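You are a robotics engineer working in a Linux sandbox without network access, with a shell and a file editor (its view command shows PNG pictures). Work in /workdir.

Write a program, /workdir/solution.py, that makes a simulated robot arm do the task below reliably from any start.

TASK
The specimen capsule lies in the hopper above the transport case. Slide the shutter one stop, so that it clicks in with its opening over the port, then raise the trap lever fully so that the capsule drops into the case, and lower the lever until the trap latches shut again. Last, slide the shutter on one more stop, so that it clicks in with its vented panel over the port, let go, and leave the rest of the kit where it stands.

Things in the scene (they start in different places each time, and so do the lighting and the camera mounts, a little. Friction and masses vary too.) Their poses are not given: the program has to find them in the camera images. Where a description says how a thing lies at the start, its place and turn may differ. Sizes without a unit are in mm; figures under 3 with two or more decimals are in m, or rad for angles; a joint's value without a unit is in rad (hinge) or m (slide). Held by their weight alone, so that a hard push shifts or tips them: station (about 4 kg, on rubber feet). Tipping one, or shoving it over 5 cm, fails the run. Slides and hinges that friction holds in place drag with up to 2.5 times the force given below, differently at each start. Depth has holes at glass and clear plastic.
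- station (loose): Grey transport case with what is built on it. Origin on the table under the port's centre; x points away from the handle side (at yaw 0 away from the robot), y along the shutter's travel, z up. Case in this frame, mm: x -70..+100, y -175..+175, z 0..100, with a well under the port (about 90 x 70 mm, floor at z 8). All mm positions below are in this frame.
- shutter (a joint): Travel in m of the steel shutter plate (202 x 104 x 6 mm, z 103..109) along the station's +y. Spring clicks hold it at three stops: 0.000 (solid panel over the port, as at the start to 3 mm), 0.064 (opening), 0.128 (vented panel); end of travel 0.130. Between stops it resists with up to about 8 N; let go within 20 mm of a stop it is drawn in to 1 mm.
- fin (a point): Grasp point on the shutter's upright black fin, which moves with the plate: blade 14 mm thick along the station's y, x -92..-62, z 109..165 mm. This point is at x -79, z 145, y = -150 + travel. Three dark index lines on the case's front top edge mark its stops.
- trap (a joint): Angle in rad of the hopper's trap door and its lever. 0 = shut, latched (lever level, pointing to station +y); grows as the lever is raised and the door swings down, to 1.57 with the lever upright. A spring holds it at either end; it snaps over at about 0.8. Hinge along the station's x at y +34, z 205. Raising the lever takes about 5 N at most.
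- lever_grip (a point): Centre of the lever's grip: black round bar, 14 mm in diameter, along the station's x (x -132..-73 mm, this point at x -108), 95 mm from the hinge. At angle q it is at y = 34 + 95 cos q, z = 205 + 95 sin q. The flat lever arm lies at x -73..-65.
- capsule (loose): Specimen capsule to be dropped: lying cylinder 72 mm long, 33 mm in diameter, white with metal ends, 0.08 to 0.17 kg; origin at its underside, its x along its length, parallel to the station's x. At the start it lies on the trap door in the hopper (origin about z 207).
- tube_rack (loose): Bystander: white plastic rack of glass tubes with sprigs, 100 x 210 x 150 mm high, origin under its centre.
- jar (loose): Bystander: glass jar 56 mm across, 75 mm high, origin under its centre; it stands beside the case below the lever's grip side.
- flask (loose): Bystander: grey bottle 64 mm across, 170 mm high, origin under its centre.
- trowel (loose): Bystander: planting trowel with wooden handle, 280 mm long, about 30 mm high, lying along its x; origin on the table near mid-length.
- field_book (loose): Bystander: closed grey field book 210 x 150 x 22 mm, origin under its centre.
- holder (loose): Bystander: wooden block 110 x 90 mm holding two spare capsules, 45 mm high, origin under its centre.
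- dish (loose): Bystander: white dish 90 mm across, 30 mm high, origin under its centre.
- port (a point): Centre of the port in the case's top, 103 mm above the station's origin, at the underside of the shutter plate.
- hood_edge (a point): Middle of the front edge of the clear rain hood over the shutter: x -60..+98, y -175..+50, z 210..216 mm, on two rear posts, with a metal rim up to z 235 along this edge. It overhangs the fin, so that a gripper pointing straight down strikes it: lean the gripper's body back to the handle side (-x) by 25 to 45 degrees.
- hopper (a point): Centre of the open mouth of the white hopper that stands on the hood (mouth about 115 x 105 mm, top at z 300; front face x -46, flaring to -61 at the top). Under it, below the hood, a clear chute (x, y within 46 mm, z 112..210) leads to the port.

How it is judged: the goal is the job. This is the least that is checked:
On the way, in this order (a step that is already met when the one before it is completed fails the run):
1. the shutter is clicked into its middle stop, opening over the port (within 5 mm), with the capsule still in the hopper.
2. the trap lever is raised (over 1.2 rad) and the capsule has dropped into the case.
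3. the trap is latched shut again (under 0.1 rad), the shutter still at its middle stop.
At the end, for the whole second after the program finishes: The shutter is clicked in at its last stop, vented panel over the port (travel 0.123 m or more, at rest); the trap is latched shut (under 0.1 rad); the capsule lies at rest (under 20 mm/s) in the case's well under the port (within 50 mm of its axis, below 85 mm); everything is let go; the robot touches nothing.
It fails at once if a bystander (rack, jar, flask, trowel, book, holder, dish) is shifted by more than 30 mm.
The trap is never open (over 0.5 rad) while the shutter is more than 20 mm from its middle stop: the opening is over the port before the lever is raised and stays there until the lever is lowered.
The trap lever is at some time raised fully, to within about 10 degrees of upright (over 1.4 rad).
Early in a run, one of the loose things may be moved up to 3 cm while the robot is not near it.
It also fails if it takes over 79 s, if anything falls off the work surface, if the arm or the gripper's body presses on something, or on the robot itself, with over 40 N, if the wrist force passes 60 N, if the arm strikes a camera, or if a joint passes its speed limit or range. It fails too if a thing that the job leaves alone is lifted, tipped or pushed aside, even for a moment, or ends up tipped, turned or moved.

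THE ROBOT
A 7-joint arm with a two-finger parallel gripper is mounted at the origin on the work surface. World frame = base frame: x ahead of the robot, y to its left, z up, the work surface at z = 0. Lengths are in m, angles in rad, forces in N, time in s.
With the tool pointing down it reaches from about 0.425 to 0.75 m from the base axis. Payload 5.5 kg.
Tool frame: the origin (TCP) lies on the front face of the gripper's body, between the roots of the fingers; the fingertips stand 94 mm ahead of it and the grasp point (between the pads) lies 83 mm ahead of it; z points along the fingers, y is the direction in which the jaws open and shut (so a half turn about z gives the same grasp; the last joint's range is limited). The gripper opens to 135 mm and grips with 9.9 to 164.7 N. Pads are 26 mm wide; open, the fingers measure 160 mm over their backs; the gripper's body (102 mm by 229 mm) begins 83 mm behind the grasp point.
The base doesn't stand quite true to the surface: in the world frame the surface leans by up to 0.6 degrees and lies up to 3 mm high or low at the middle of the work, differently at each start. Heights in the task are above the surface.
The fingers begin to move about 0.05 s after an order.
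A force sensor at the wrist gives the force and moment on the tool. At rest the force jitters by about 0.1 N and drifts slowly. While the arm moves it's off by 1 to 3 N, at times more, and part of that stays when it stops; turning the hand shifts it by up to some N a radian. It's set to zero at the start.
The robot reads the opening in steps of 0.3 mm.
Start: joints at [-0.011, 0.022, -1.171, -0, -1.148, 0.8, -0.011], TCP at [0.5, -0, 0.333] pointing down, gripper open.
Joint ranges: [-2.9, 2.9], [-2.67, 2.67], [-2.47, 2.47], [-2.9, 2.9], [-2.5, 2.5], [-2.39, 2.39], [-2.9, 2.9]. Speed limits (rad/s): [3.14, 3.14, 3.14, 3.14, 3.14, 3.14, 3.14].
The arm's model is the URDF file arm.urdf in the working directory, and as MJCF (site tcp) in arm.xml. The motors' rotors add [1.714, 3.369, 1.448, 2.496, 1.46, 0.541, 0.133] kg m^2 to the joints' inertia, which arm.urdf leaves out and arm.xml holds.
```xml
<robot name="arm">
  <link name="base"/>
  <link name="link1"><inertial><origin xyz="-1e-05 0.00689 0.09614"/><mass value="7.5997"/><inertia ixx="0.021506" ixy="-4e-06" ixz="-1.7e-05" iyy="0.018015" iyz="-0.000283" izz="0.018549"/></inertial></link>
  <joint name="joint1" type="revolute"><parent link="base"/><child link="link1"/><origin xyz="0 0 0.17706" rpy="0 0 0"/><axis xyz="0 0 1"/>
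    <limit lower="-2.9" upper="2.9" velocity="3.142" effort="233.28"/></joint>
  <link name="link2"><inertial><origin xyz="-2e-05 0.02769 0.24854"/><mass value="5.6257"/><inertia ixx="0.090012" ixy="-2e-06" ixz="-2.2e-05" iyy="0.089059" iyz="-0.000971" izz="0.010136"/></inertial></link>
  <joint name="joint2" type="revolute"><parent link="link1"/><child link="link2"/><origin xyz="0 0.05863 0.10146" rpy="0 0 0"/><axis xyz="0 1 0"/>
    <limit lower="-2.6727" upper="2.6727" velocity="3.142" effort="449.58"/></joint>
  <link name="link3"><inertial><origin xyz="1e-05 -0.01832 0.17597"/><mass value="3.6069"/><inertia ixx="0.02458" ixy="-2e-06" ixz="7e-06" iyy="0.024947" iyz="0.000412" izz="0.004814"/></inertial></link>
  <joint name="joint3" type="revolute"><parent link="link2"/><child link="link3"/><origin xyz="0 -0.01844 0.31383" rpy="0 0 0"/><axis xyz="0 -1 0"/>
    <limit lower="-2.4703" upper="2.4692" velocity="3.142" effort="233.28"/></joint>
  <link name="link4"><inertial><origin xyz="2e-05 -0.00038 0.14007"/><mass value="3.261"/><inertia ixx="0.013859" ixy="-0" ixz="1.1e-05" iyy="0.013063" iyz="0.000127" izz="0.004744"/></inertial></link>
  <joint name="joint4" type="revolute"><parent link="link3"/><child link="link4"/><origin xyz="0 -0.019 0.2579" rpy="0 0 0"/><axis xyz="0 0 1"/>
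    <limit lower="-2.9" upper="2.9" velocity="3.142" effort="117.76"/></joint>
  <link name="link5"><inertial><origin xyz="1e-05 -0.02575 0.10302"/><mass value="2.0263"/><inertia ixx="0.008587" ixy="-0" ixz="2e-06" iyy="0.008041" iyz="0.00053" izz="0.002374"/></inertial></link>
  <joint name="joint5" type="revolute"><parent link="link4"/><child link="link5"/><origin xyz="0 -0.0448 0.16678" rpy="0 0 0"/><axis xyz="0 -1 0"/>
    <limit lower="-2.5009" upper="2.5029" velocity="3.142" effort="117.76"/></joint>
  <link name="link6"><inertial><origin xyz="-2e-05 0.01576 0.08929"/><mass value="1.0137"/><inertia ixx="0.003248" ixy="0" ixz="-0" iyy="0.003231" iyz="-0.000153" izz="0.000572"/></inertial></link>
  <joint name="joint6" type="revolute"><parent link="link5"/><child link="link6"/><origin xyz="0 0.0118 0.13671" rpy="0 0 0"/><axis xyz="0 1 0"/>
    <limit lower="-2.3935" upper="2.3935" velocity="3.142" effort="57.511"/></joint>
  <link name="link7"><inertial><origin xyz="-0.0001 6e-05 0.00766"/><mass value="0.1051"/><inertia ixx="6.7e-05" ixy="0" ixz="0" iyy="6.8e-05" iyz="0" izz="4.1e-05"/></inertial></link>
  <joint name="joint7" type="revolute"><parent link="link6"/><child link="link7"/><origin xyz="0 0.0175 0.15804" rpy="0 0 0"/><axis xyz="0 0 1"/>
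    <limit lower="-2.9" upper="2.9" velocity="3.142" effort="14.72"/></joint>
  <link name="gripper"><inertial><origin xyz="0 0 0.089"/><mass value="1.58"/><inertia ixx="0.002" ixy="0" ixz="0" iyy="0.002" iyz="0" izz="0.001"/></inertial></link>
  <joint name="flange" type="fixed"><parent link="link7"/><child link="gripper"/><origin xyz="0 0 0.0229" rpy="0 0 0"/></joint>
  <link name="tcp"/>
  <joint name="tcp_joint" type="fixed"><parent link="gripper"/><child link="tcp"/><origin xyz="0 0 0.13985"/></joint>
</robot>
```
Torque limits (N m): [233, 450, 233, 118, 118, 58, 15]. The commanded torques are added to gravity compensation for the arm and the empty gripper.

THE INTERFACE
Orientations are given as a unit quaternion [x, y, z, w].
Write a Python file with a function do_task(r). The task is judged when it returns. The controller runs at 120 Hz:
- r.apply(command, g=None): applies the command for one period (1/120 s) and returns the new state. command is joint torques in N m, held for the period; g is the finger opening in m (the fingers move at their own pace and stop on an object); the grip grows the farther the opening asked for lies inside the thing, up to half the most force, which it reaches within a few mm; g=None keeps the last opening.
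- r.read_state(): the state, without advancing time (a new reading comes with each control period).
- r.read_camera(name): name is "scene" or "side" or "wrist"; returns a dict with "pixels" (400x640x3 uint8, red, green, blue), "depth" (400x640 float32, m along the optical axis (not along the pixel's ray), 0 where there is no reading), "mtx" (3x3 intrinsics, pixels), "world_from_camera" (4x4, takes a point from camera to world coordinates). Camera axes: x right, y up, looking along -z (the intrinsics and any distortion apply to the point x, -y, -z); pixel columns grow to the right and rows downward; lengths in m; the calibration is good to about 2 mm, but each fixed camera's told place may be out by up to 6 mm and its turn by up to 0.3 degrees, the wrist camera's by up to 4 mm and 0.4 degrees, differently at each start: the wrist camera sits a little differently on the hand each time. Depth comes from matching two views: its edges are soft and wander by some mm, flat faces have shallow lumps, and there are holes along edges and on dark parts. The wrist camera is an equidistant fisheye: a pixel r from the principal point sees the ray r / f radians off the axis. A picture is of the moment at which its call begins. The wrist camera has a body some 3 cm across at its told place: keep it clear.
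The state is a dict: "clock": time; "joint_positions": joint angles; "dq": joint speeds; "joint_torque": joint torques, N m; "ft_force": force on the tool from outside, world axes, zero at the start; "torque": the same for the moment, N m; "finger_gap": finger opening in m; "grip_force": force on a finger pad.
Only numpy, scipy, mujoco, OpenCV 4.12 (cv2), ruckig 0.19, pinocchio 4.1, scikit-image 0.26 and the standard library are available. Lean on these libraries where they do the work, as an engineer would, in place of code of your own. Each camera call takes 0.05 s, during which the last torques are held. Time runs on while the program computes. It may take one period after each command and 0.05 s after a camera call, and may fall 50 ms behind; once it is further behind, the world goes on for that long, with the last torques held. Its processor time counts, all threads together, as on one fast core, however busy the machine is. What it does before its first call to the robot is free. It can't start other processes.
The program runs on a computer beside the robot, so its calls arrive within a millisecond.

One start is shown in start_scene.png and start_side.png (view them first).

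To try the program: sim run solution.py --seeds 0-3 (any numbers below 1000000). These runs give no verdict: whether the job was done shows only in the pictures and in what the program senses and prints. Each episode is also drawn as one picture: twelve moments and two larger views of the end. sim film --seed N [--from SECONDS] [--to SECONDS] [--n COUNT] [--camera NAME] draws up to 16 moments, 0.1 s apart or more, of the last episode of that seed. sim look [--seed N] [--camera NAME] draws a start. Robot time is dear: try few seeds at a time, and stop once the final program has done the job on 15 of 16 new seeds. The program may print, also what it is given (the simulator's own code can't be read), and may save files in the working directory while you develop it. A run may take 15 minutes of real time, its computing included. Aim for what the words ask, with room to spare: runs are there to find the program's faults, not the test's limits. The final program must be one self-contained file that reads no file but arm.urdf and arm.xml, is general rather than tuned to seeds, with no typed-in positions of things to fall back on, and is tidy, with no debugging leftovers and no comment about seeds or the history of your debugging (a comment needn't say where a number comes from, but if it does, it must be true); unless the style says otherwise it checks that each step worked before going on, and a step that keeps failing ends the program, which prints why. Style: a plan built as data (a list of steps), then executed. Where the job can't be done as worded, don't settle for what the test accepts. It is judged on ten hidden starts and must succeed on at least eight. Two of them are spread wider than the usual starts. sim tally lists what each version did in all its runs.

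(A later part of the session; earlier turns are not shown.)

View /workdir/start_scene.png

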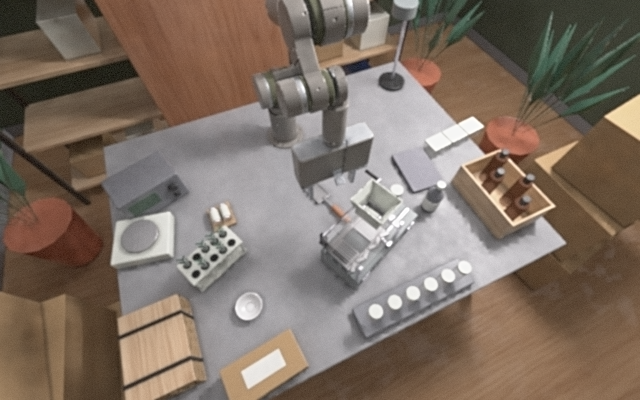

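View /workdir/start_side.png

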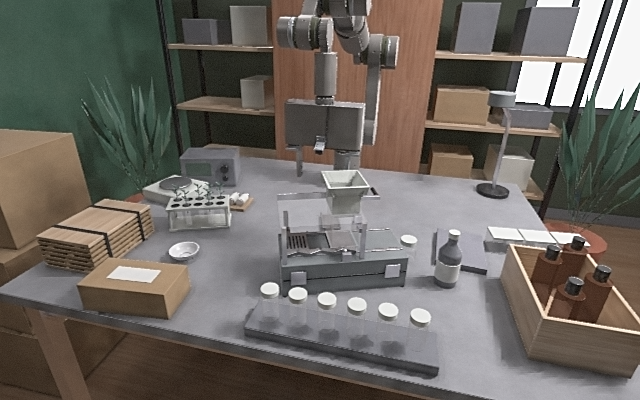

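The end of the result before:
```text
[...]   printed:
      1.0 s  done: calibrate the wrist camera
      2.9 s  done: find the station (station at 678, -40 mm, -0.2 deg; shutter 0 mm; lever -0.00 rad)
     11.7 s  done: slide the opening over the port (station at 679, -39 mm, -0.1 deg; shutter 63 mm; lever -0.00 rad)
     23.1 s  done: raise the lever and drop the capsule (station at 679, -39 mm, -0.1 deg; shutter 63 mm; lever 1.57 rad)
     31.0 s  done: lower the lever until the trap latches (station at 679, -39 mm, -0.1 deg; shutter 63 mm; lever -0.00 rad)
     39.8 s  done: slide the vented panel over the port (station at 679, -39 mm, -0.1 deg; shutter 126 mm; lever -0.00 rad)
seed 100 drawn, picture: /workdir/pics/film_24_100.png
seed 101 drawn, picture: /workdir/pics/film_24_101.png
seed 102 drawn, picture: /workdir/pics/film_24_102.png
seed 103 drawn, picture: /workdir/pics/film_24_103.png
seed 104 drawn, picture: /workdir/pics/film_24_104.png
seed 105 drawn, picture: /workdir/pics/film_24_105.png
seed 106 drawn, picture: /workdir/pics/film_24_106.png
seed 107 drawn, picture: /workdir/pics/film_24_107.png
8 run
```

```bash
cd /workdir; cat > dev/mont.py <<'E'
import cv2,sys,numpy as np
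rows=[]
for f in sys.argv[1:]:
    im=cv2.imread(f);r=lambda a:cv2.resize(a,(480,360),interpolation=cv2.INTER_CUBIC)
    rows.append(np.hstack([r(im[20:200,40:280]),r(im[470:650,940:1180]),r(im[675+140:675+320,180:420]),r(im[675+130:675+400,730:1090])]))
cv2.imwrite('pics/a.png',np.vstack(rows[:4]));cv2.imwrite('pics/b.png',np.vstack(rows[4:]))
E
python dev/mont.py pics/film_24_10*.png
```

View /workdir/pics/a.png

View /workdir/pics/b.png

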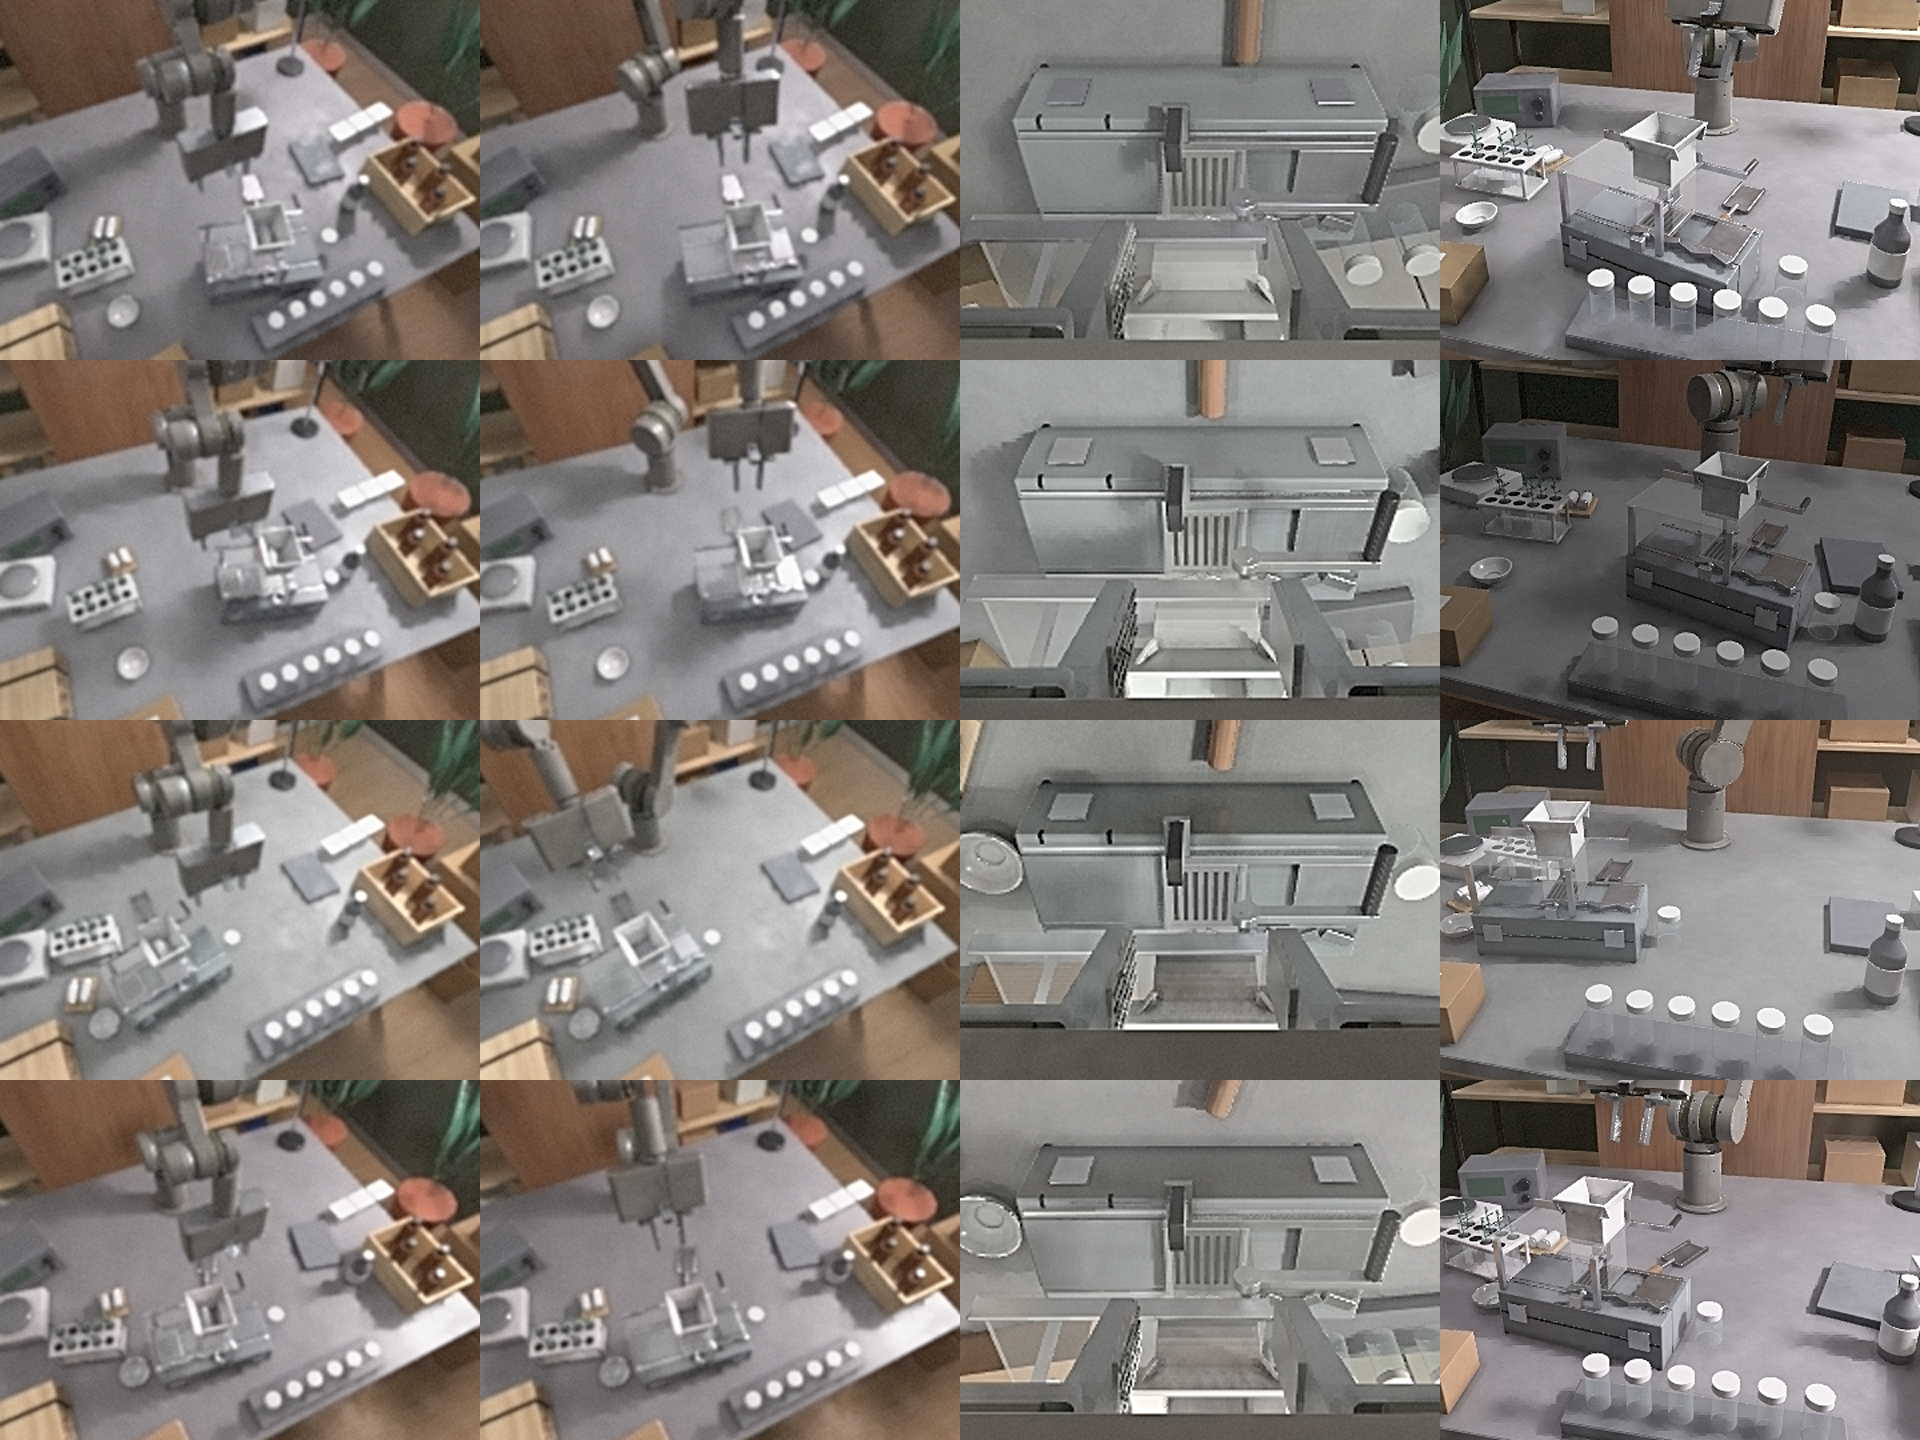

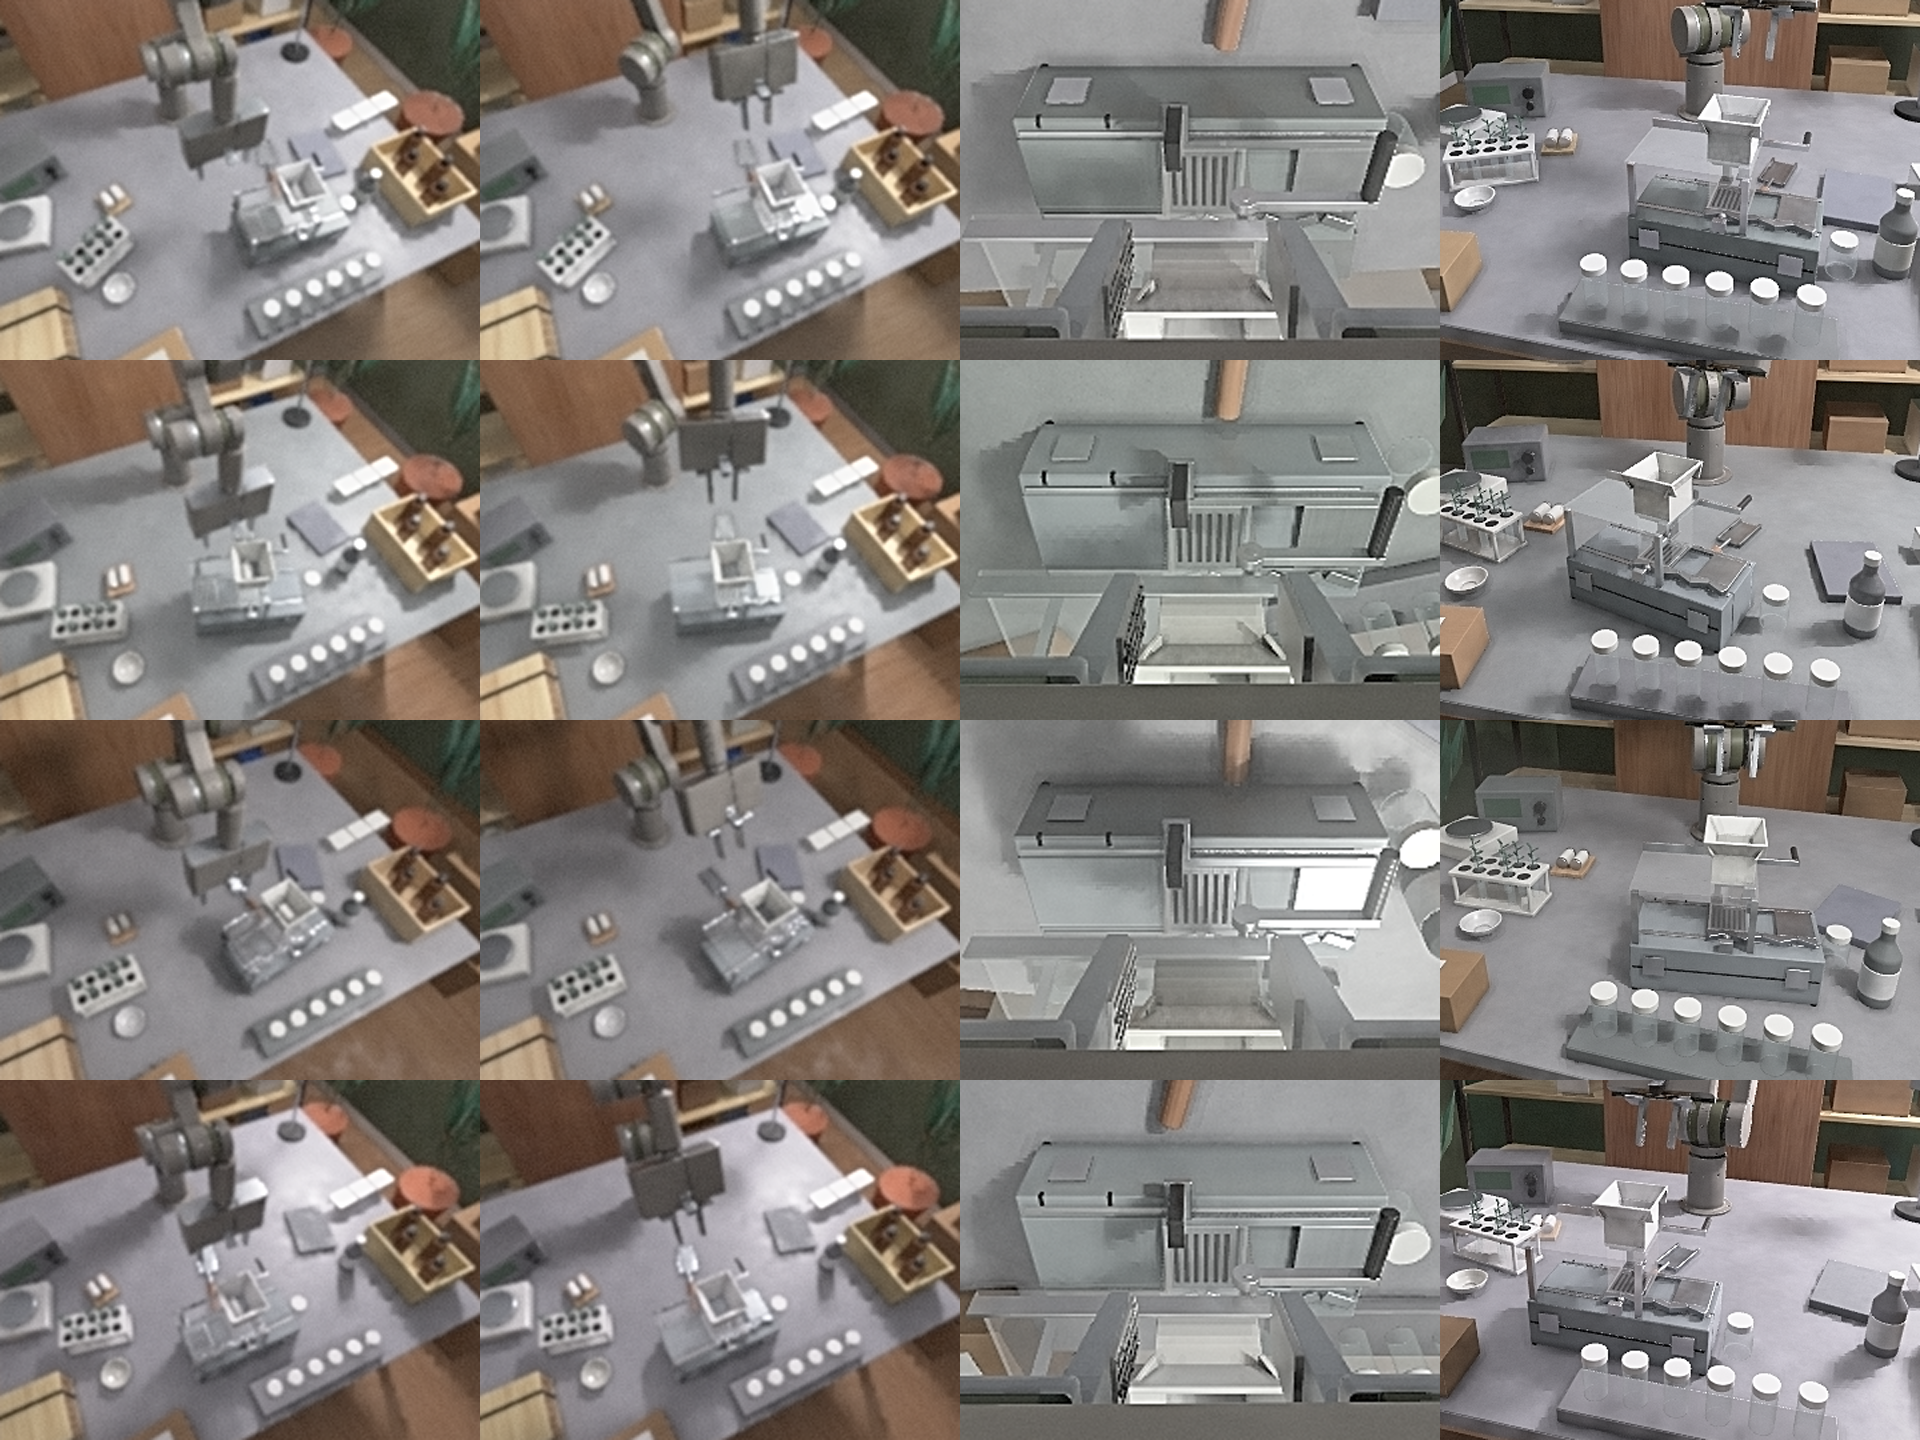

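```bash
cd /workdir; sim run solution.py --seeds 5108-5115 | grep -v "calibrate the\|drawn"; python dev/mont.py pics/film_*_51[01]?.png; sim tally solution.py
```

View /workdir/pics/a.png

View /workdir/pics/b.png

```text
seed 5108: ran (43.91 s, 1.05 s of it while the program computed)
  peaks (forces smoothed over 0.04 s; joint_speed as a share of its limit): {'wrist_N': 8.94, 'joint_speed': 0.38}
  printed:
      3.6 s  done: find the station (station at 583, 52 mm, -23.0 deg; shutter -1 mm; lever -0.00 rad)
     12.5 s  done: slide the opening over the port (station at 583, 53 mm, -22.9 deg; shutter 64 mm; lever 0.00 rad)
     24.7 s  done: raise the lever and drop the capsule (station at 583, 53 mm, -22.9 deg; shutter 64 mm; lever 1.57 rad)
     33.6 s  done: lower the lever until the trap latches (station at 584, 53 mm, -22.9 deg; shutter 63 mm; lever -0.00 rad)
     42.4 s  done: slide the vented panel over the port (station at 583, 53 mm, -23.0 deg; shutter 127 mm; lever 0.00 rad)
seed 5109: ran (39.7 s, 0.99 s of it while the program computed)
  peaks (forces smoothed over 0.04 s; joint_speed as a share of its limit): {'wrist_N': 8.77, 'joint_speed': 0.33}
  printed:
      3.4 s  done: find the station (station at 616, -27 mm, 22.6 deg; shutter 0 mm; lever -0.00 rad)
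     12.2 s  done: slide the opening over the port (station at 616, -26 mm, 22.6 deg; shutter 64 mm; lever -0.00 rad)
     22.5 s  done: raise the lever and drop the capsule (station at 616, -26 mm, 22.6 deg; shutter 64 mm; lever 1.57 rad)
     29.4 s  done: lower the lever until the trap latches (station at 616, -26 mm, 22.6 deg; shutter 64 mm; lever -0.00 rad)
     38.1 s  done: slide the vented panel over the port (station at 616, -26 mm, 22.6 deg; shutter 128 mm; lever -0.00 rad)
seed 5110: ran (39.85 s, 0.87 s of it while the program computed)
  peaks (forces smoothed over 0.04 s; joint_speed as a share of its limit): {'wrist_N': 10.4, 'joint_speed': 0.37}
  printed:
      3.0 s  done: find the station (station at 641, -98 mm, -28.3 deg; shutter 0 mm; lever -0.00 rad)
     11.9 s  done: slide the opening over the port (station at 641, -98 mm, -28.3 deg; shutter 63 mm; lever -0.00 rad)
     22.4 s  done: raise the lever and drop the capsule (station at 641, -98 mm, -28.3 deg; shutter 63 mm; lever 1.57 rad)
     29.6 s  done: lower the lever until the trap latches (station at 641, -98 mm, -28.3 deg; shutter 63 mm; lever -0.00 rad)
     38.4 s  done: slide the vented panel over the port (station at 641, -98 mm, -28.4 deg; shutter 127 mm; lever -0.00 rad)
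seed 5111: ran (45.79 s, 0.98 s of it while the program computed)
  peaks (forces smoothed over 0.04 s; joint_speed as a share of its limit): {'wrist_N': 10.24, 'joint_speed': 0.39}
  printed:
      3.6 s  done: find the station (station at 628, 38 mm, -35.0 deg; shutter 0 mm; lever -0.01 rad)
     12.5 s  done: slide the opening over the port (station at 628, 38 mm, -35.0 deg; shutter 63 mm; lever 0.00 rad)
     26.0 s  done: raise the lever and drop the capsule (station at 628, 38 mm, -35.0 deg; shutter 63 mm; lever 1.57 rad)
     35.5 s  done: lower the lever until the trap latches (station at 628, 38 mm, -35.0 deg; shutter 64 mm; lever -0.00 rad)
     44.3 s  done: slide the vented panel over the port (station at 628, 38 mm, -35.1 deg; shutter 128 mm; lever -0.00 rad)
seed 5112: ran (41.83 s, 1.11 s of it while the program computed)
  peaks (forces smoothed over 0.04 s; joint_speed as a share of its limit): {'wrist_N': 8.6, 'joint_speed': 0.36}
  printed:
      3.2 s  done: find the station (station at 657, 6 mm, 6.0 deg; shutter -0 mm; lever 0.00 rad)
     12.0 s  done: slide the opening over the port (station at 657, 6 mm, 5.9 deg; shutter 64 mm; lever -0.00 rad)
     23.5 s  done: raise the lever and drop the capsule (station at 657, 6 mm, 5.9 deg; shutter 64 mm; lever 1.57 rad)
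     31.6 s  done: lower the lever until the trap latches (station at 657, 6 mm, 5.9 deg; shutter 64 mm; lever -0.00 rad)
     40.4 s  done: slide the vented panel over the port (station at 657, 6 mm, 5.9 deg; shutter 127 mm; lever 0.00 rad)
seed 5113: ran (44.12 s, 1.03 s of it while the program computed)
  peaks (forces smoothed over 0.04 s; joint_speed as a share of its limit): {'wrist_N': 9.21, 'joint_speed': 0.41}
  printed:
      3.2 s  done: find the station (station at 621, 61 mm, 27.2 deg; shutter -1 mm; lever 0.00 rad)
     12.2 s  done: slide the opening over the port (station at 621, 60 mm, 27.2 deg; shutter 63 mm; lever -0.00 rad)
     24.7 s  done: raise the lever and drop the capsule (station at 621, 60 mm, 27.2 deg; shutter 63 mm; lever 1.57 rad)
     33.8 s  done: lower the lever until the trap latches (station at 622, 61 mm, 27.2 deg; shutter 63 mm; lever -0.00 rad)
     42.6 s  done: slide the vented panel over the port (station at 621, 61 mm, 27.2 deg; shutter 127 mm; lever -0.00 rad)
seed 5114: ran (40.33 s, 0.62 s of it while the program computed)
  peaks (forces smoothed over 0.04 s; joint_speed as a share of its limit): {'wrist_N': 8.74, 'joint_speed': 0.36}
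  printed:
      2.7 s  done: find the station (station at 655, 66 mm, -4.2 deg; shutter -0 mm; lever 0.00 rad)
     11.5 s  done: slide the opening over the port (station at 654, 67 mm, -4.2 deg; shutter 63 mm; lever -0.00 rad)
     22.5 s  done: raise the lever and drop the capsule (station at 654, 67 mm, -4.2 deg; shutter 63 mm; lever 1.57 rad)
     30.1 s  done: lower the lever until the trap latches (station at 655, 66 mm, -4.1 deg; shutter 64 mm; lever -0.00 rad)
     38.9 s  done: slide the vented panel over the port (station at 655, 67 mm, -4.2 deg; shutter 128 mm; lever 0.00 rad)
seed 5115: ran (41.05 s, 0.68 s of it while the program computed)
  peaks (forces smoothed over 0.04 s; joint_speed as a share of its limit): {'wrist_N': 7.93, 'joint_speed': 0.36}
  printed:
      2.8 s  done: find the station (station at 663, 85 mm, 2.7 deg; shutter 1 mm; lever 0.00 rad)
     11.6 s  done: slide the opening over the port (station at 662, 85 mm, 2.7 deg; shutter 64 mm; lever -0.00 rad)
     22.9 s  done: raise the lever and drop the capsule (station at 662, 85 mm, 2.7 deg; shutter 64 mm; lever 1.57 rad)
     30.8 s  done: lower the lever until the trap latches (station at 662, 85 mm, 2.6 deg; shutter 63 mm; lever 0.00 rad)
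     39.6 s  done: slide the vented panel over the port (station at 662, 85 mm, 2.6 deg; shutter 128 mm; lever 0.00 rad)
8 run
version 1, dev/probe.py: 6 runs, on seeds 0-5; peak wrist force 0 N, highest fall 0 mm, largest shift of a thing to be left alone 0 mm
version 2, dev/probe2.py: 2 runs, on seeds 1-2; peak wrist force 2 N, highest fall 0 mm, largest shift of a thing to be left alone 0 mm
version 3, dev/traced.py: 2 runs, on seeds 1-2; peak wrist force 20 N, highest fall 98 mm, largest shift of a thing to be left alone 0 mm
version 4, dev/traced.py: 4 runs, on seeds 2-5; peak wrist force 11 N, highest fall 98 mm, largest shift of a thing to be left alone 0 mm
version 5, dev/injected.py: 1 runs, on seeds 6; peak wrist force 9 N, highest fall 93 mm, largest shift of a thing to be left alone 0 mm
version 6, dev/injected.py: 1 runs, on seeds 6; peak wrist force 9 N, highest fall 78 mm, largest shift of a thing to be left alone 0 mm
version 7, solution.py as it stands: 16 runs, on seeds 100-107,5108-5115; peak wrist force 12 N, highest fall 114 mm, largest shift of a thing to be left alone 0 mm
```

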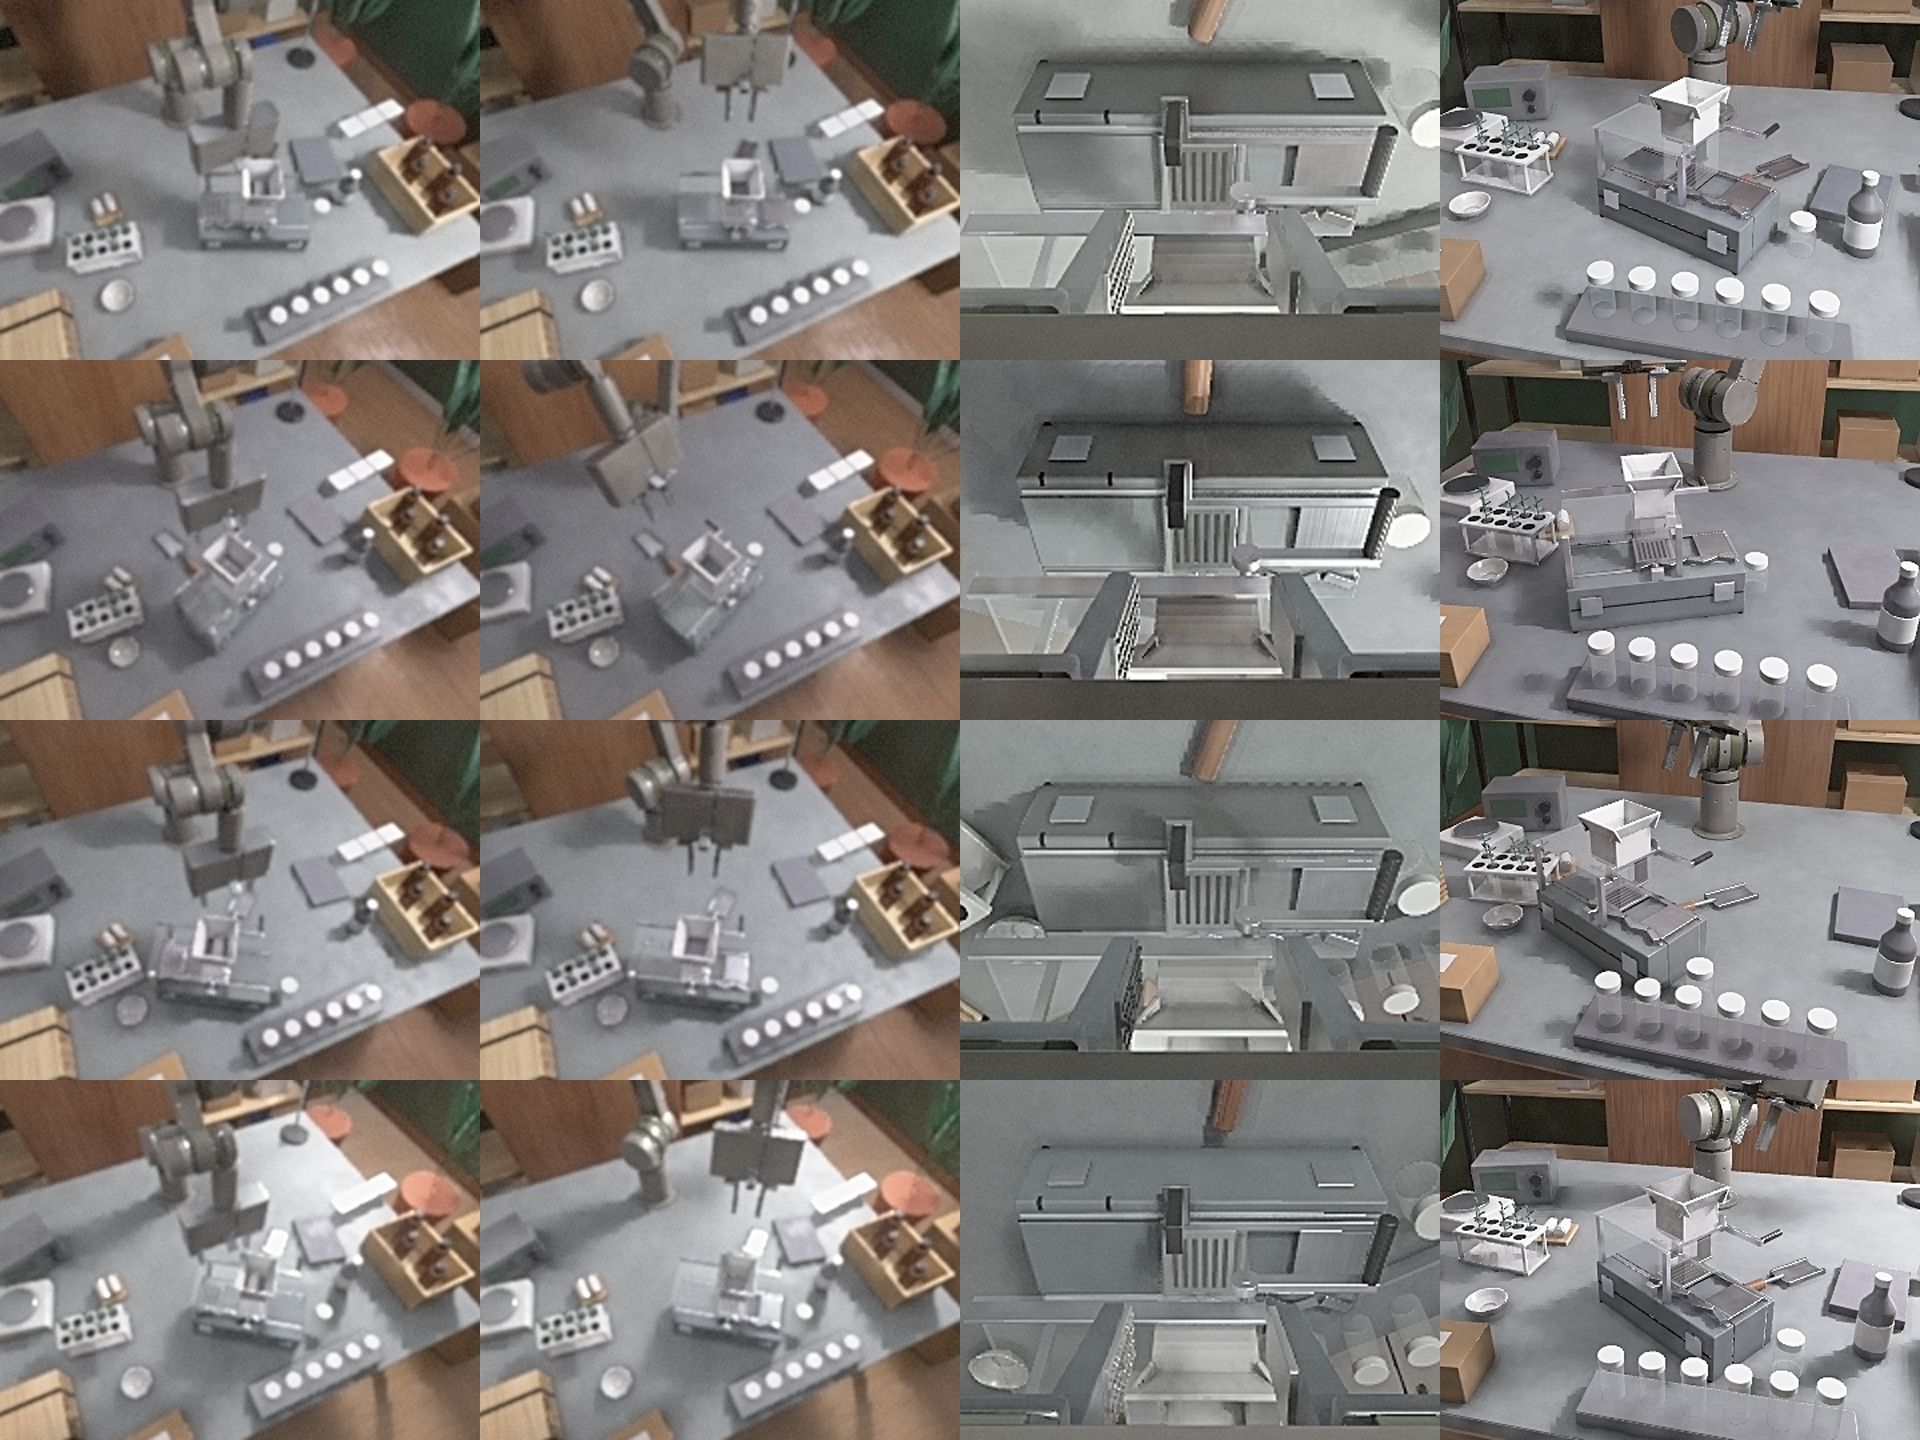

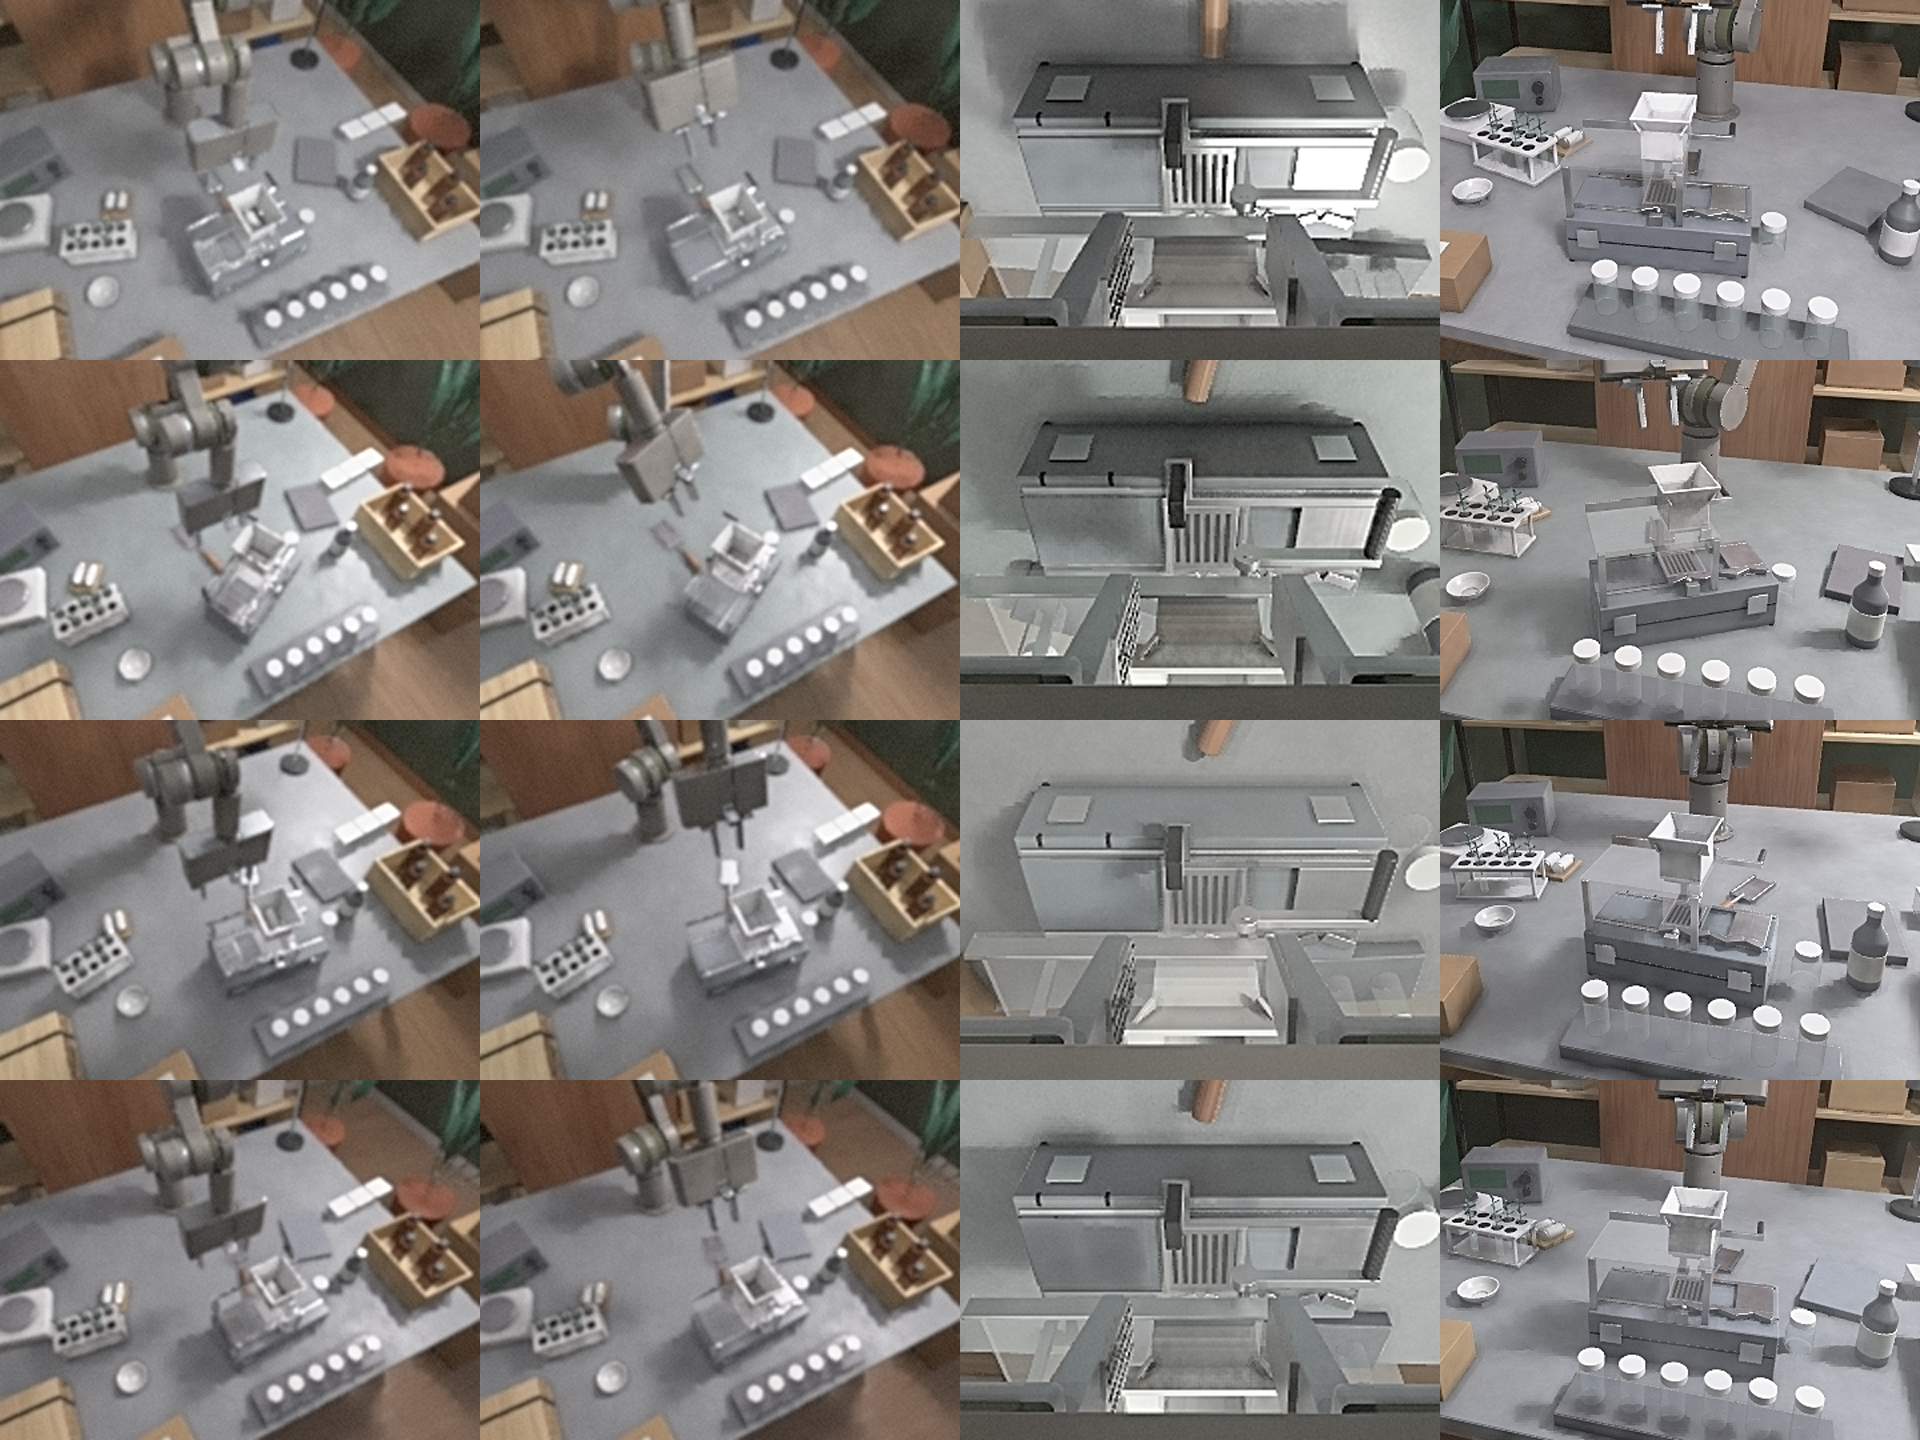

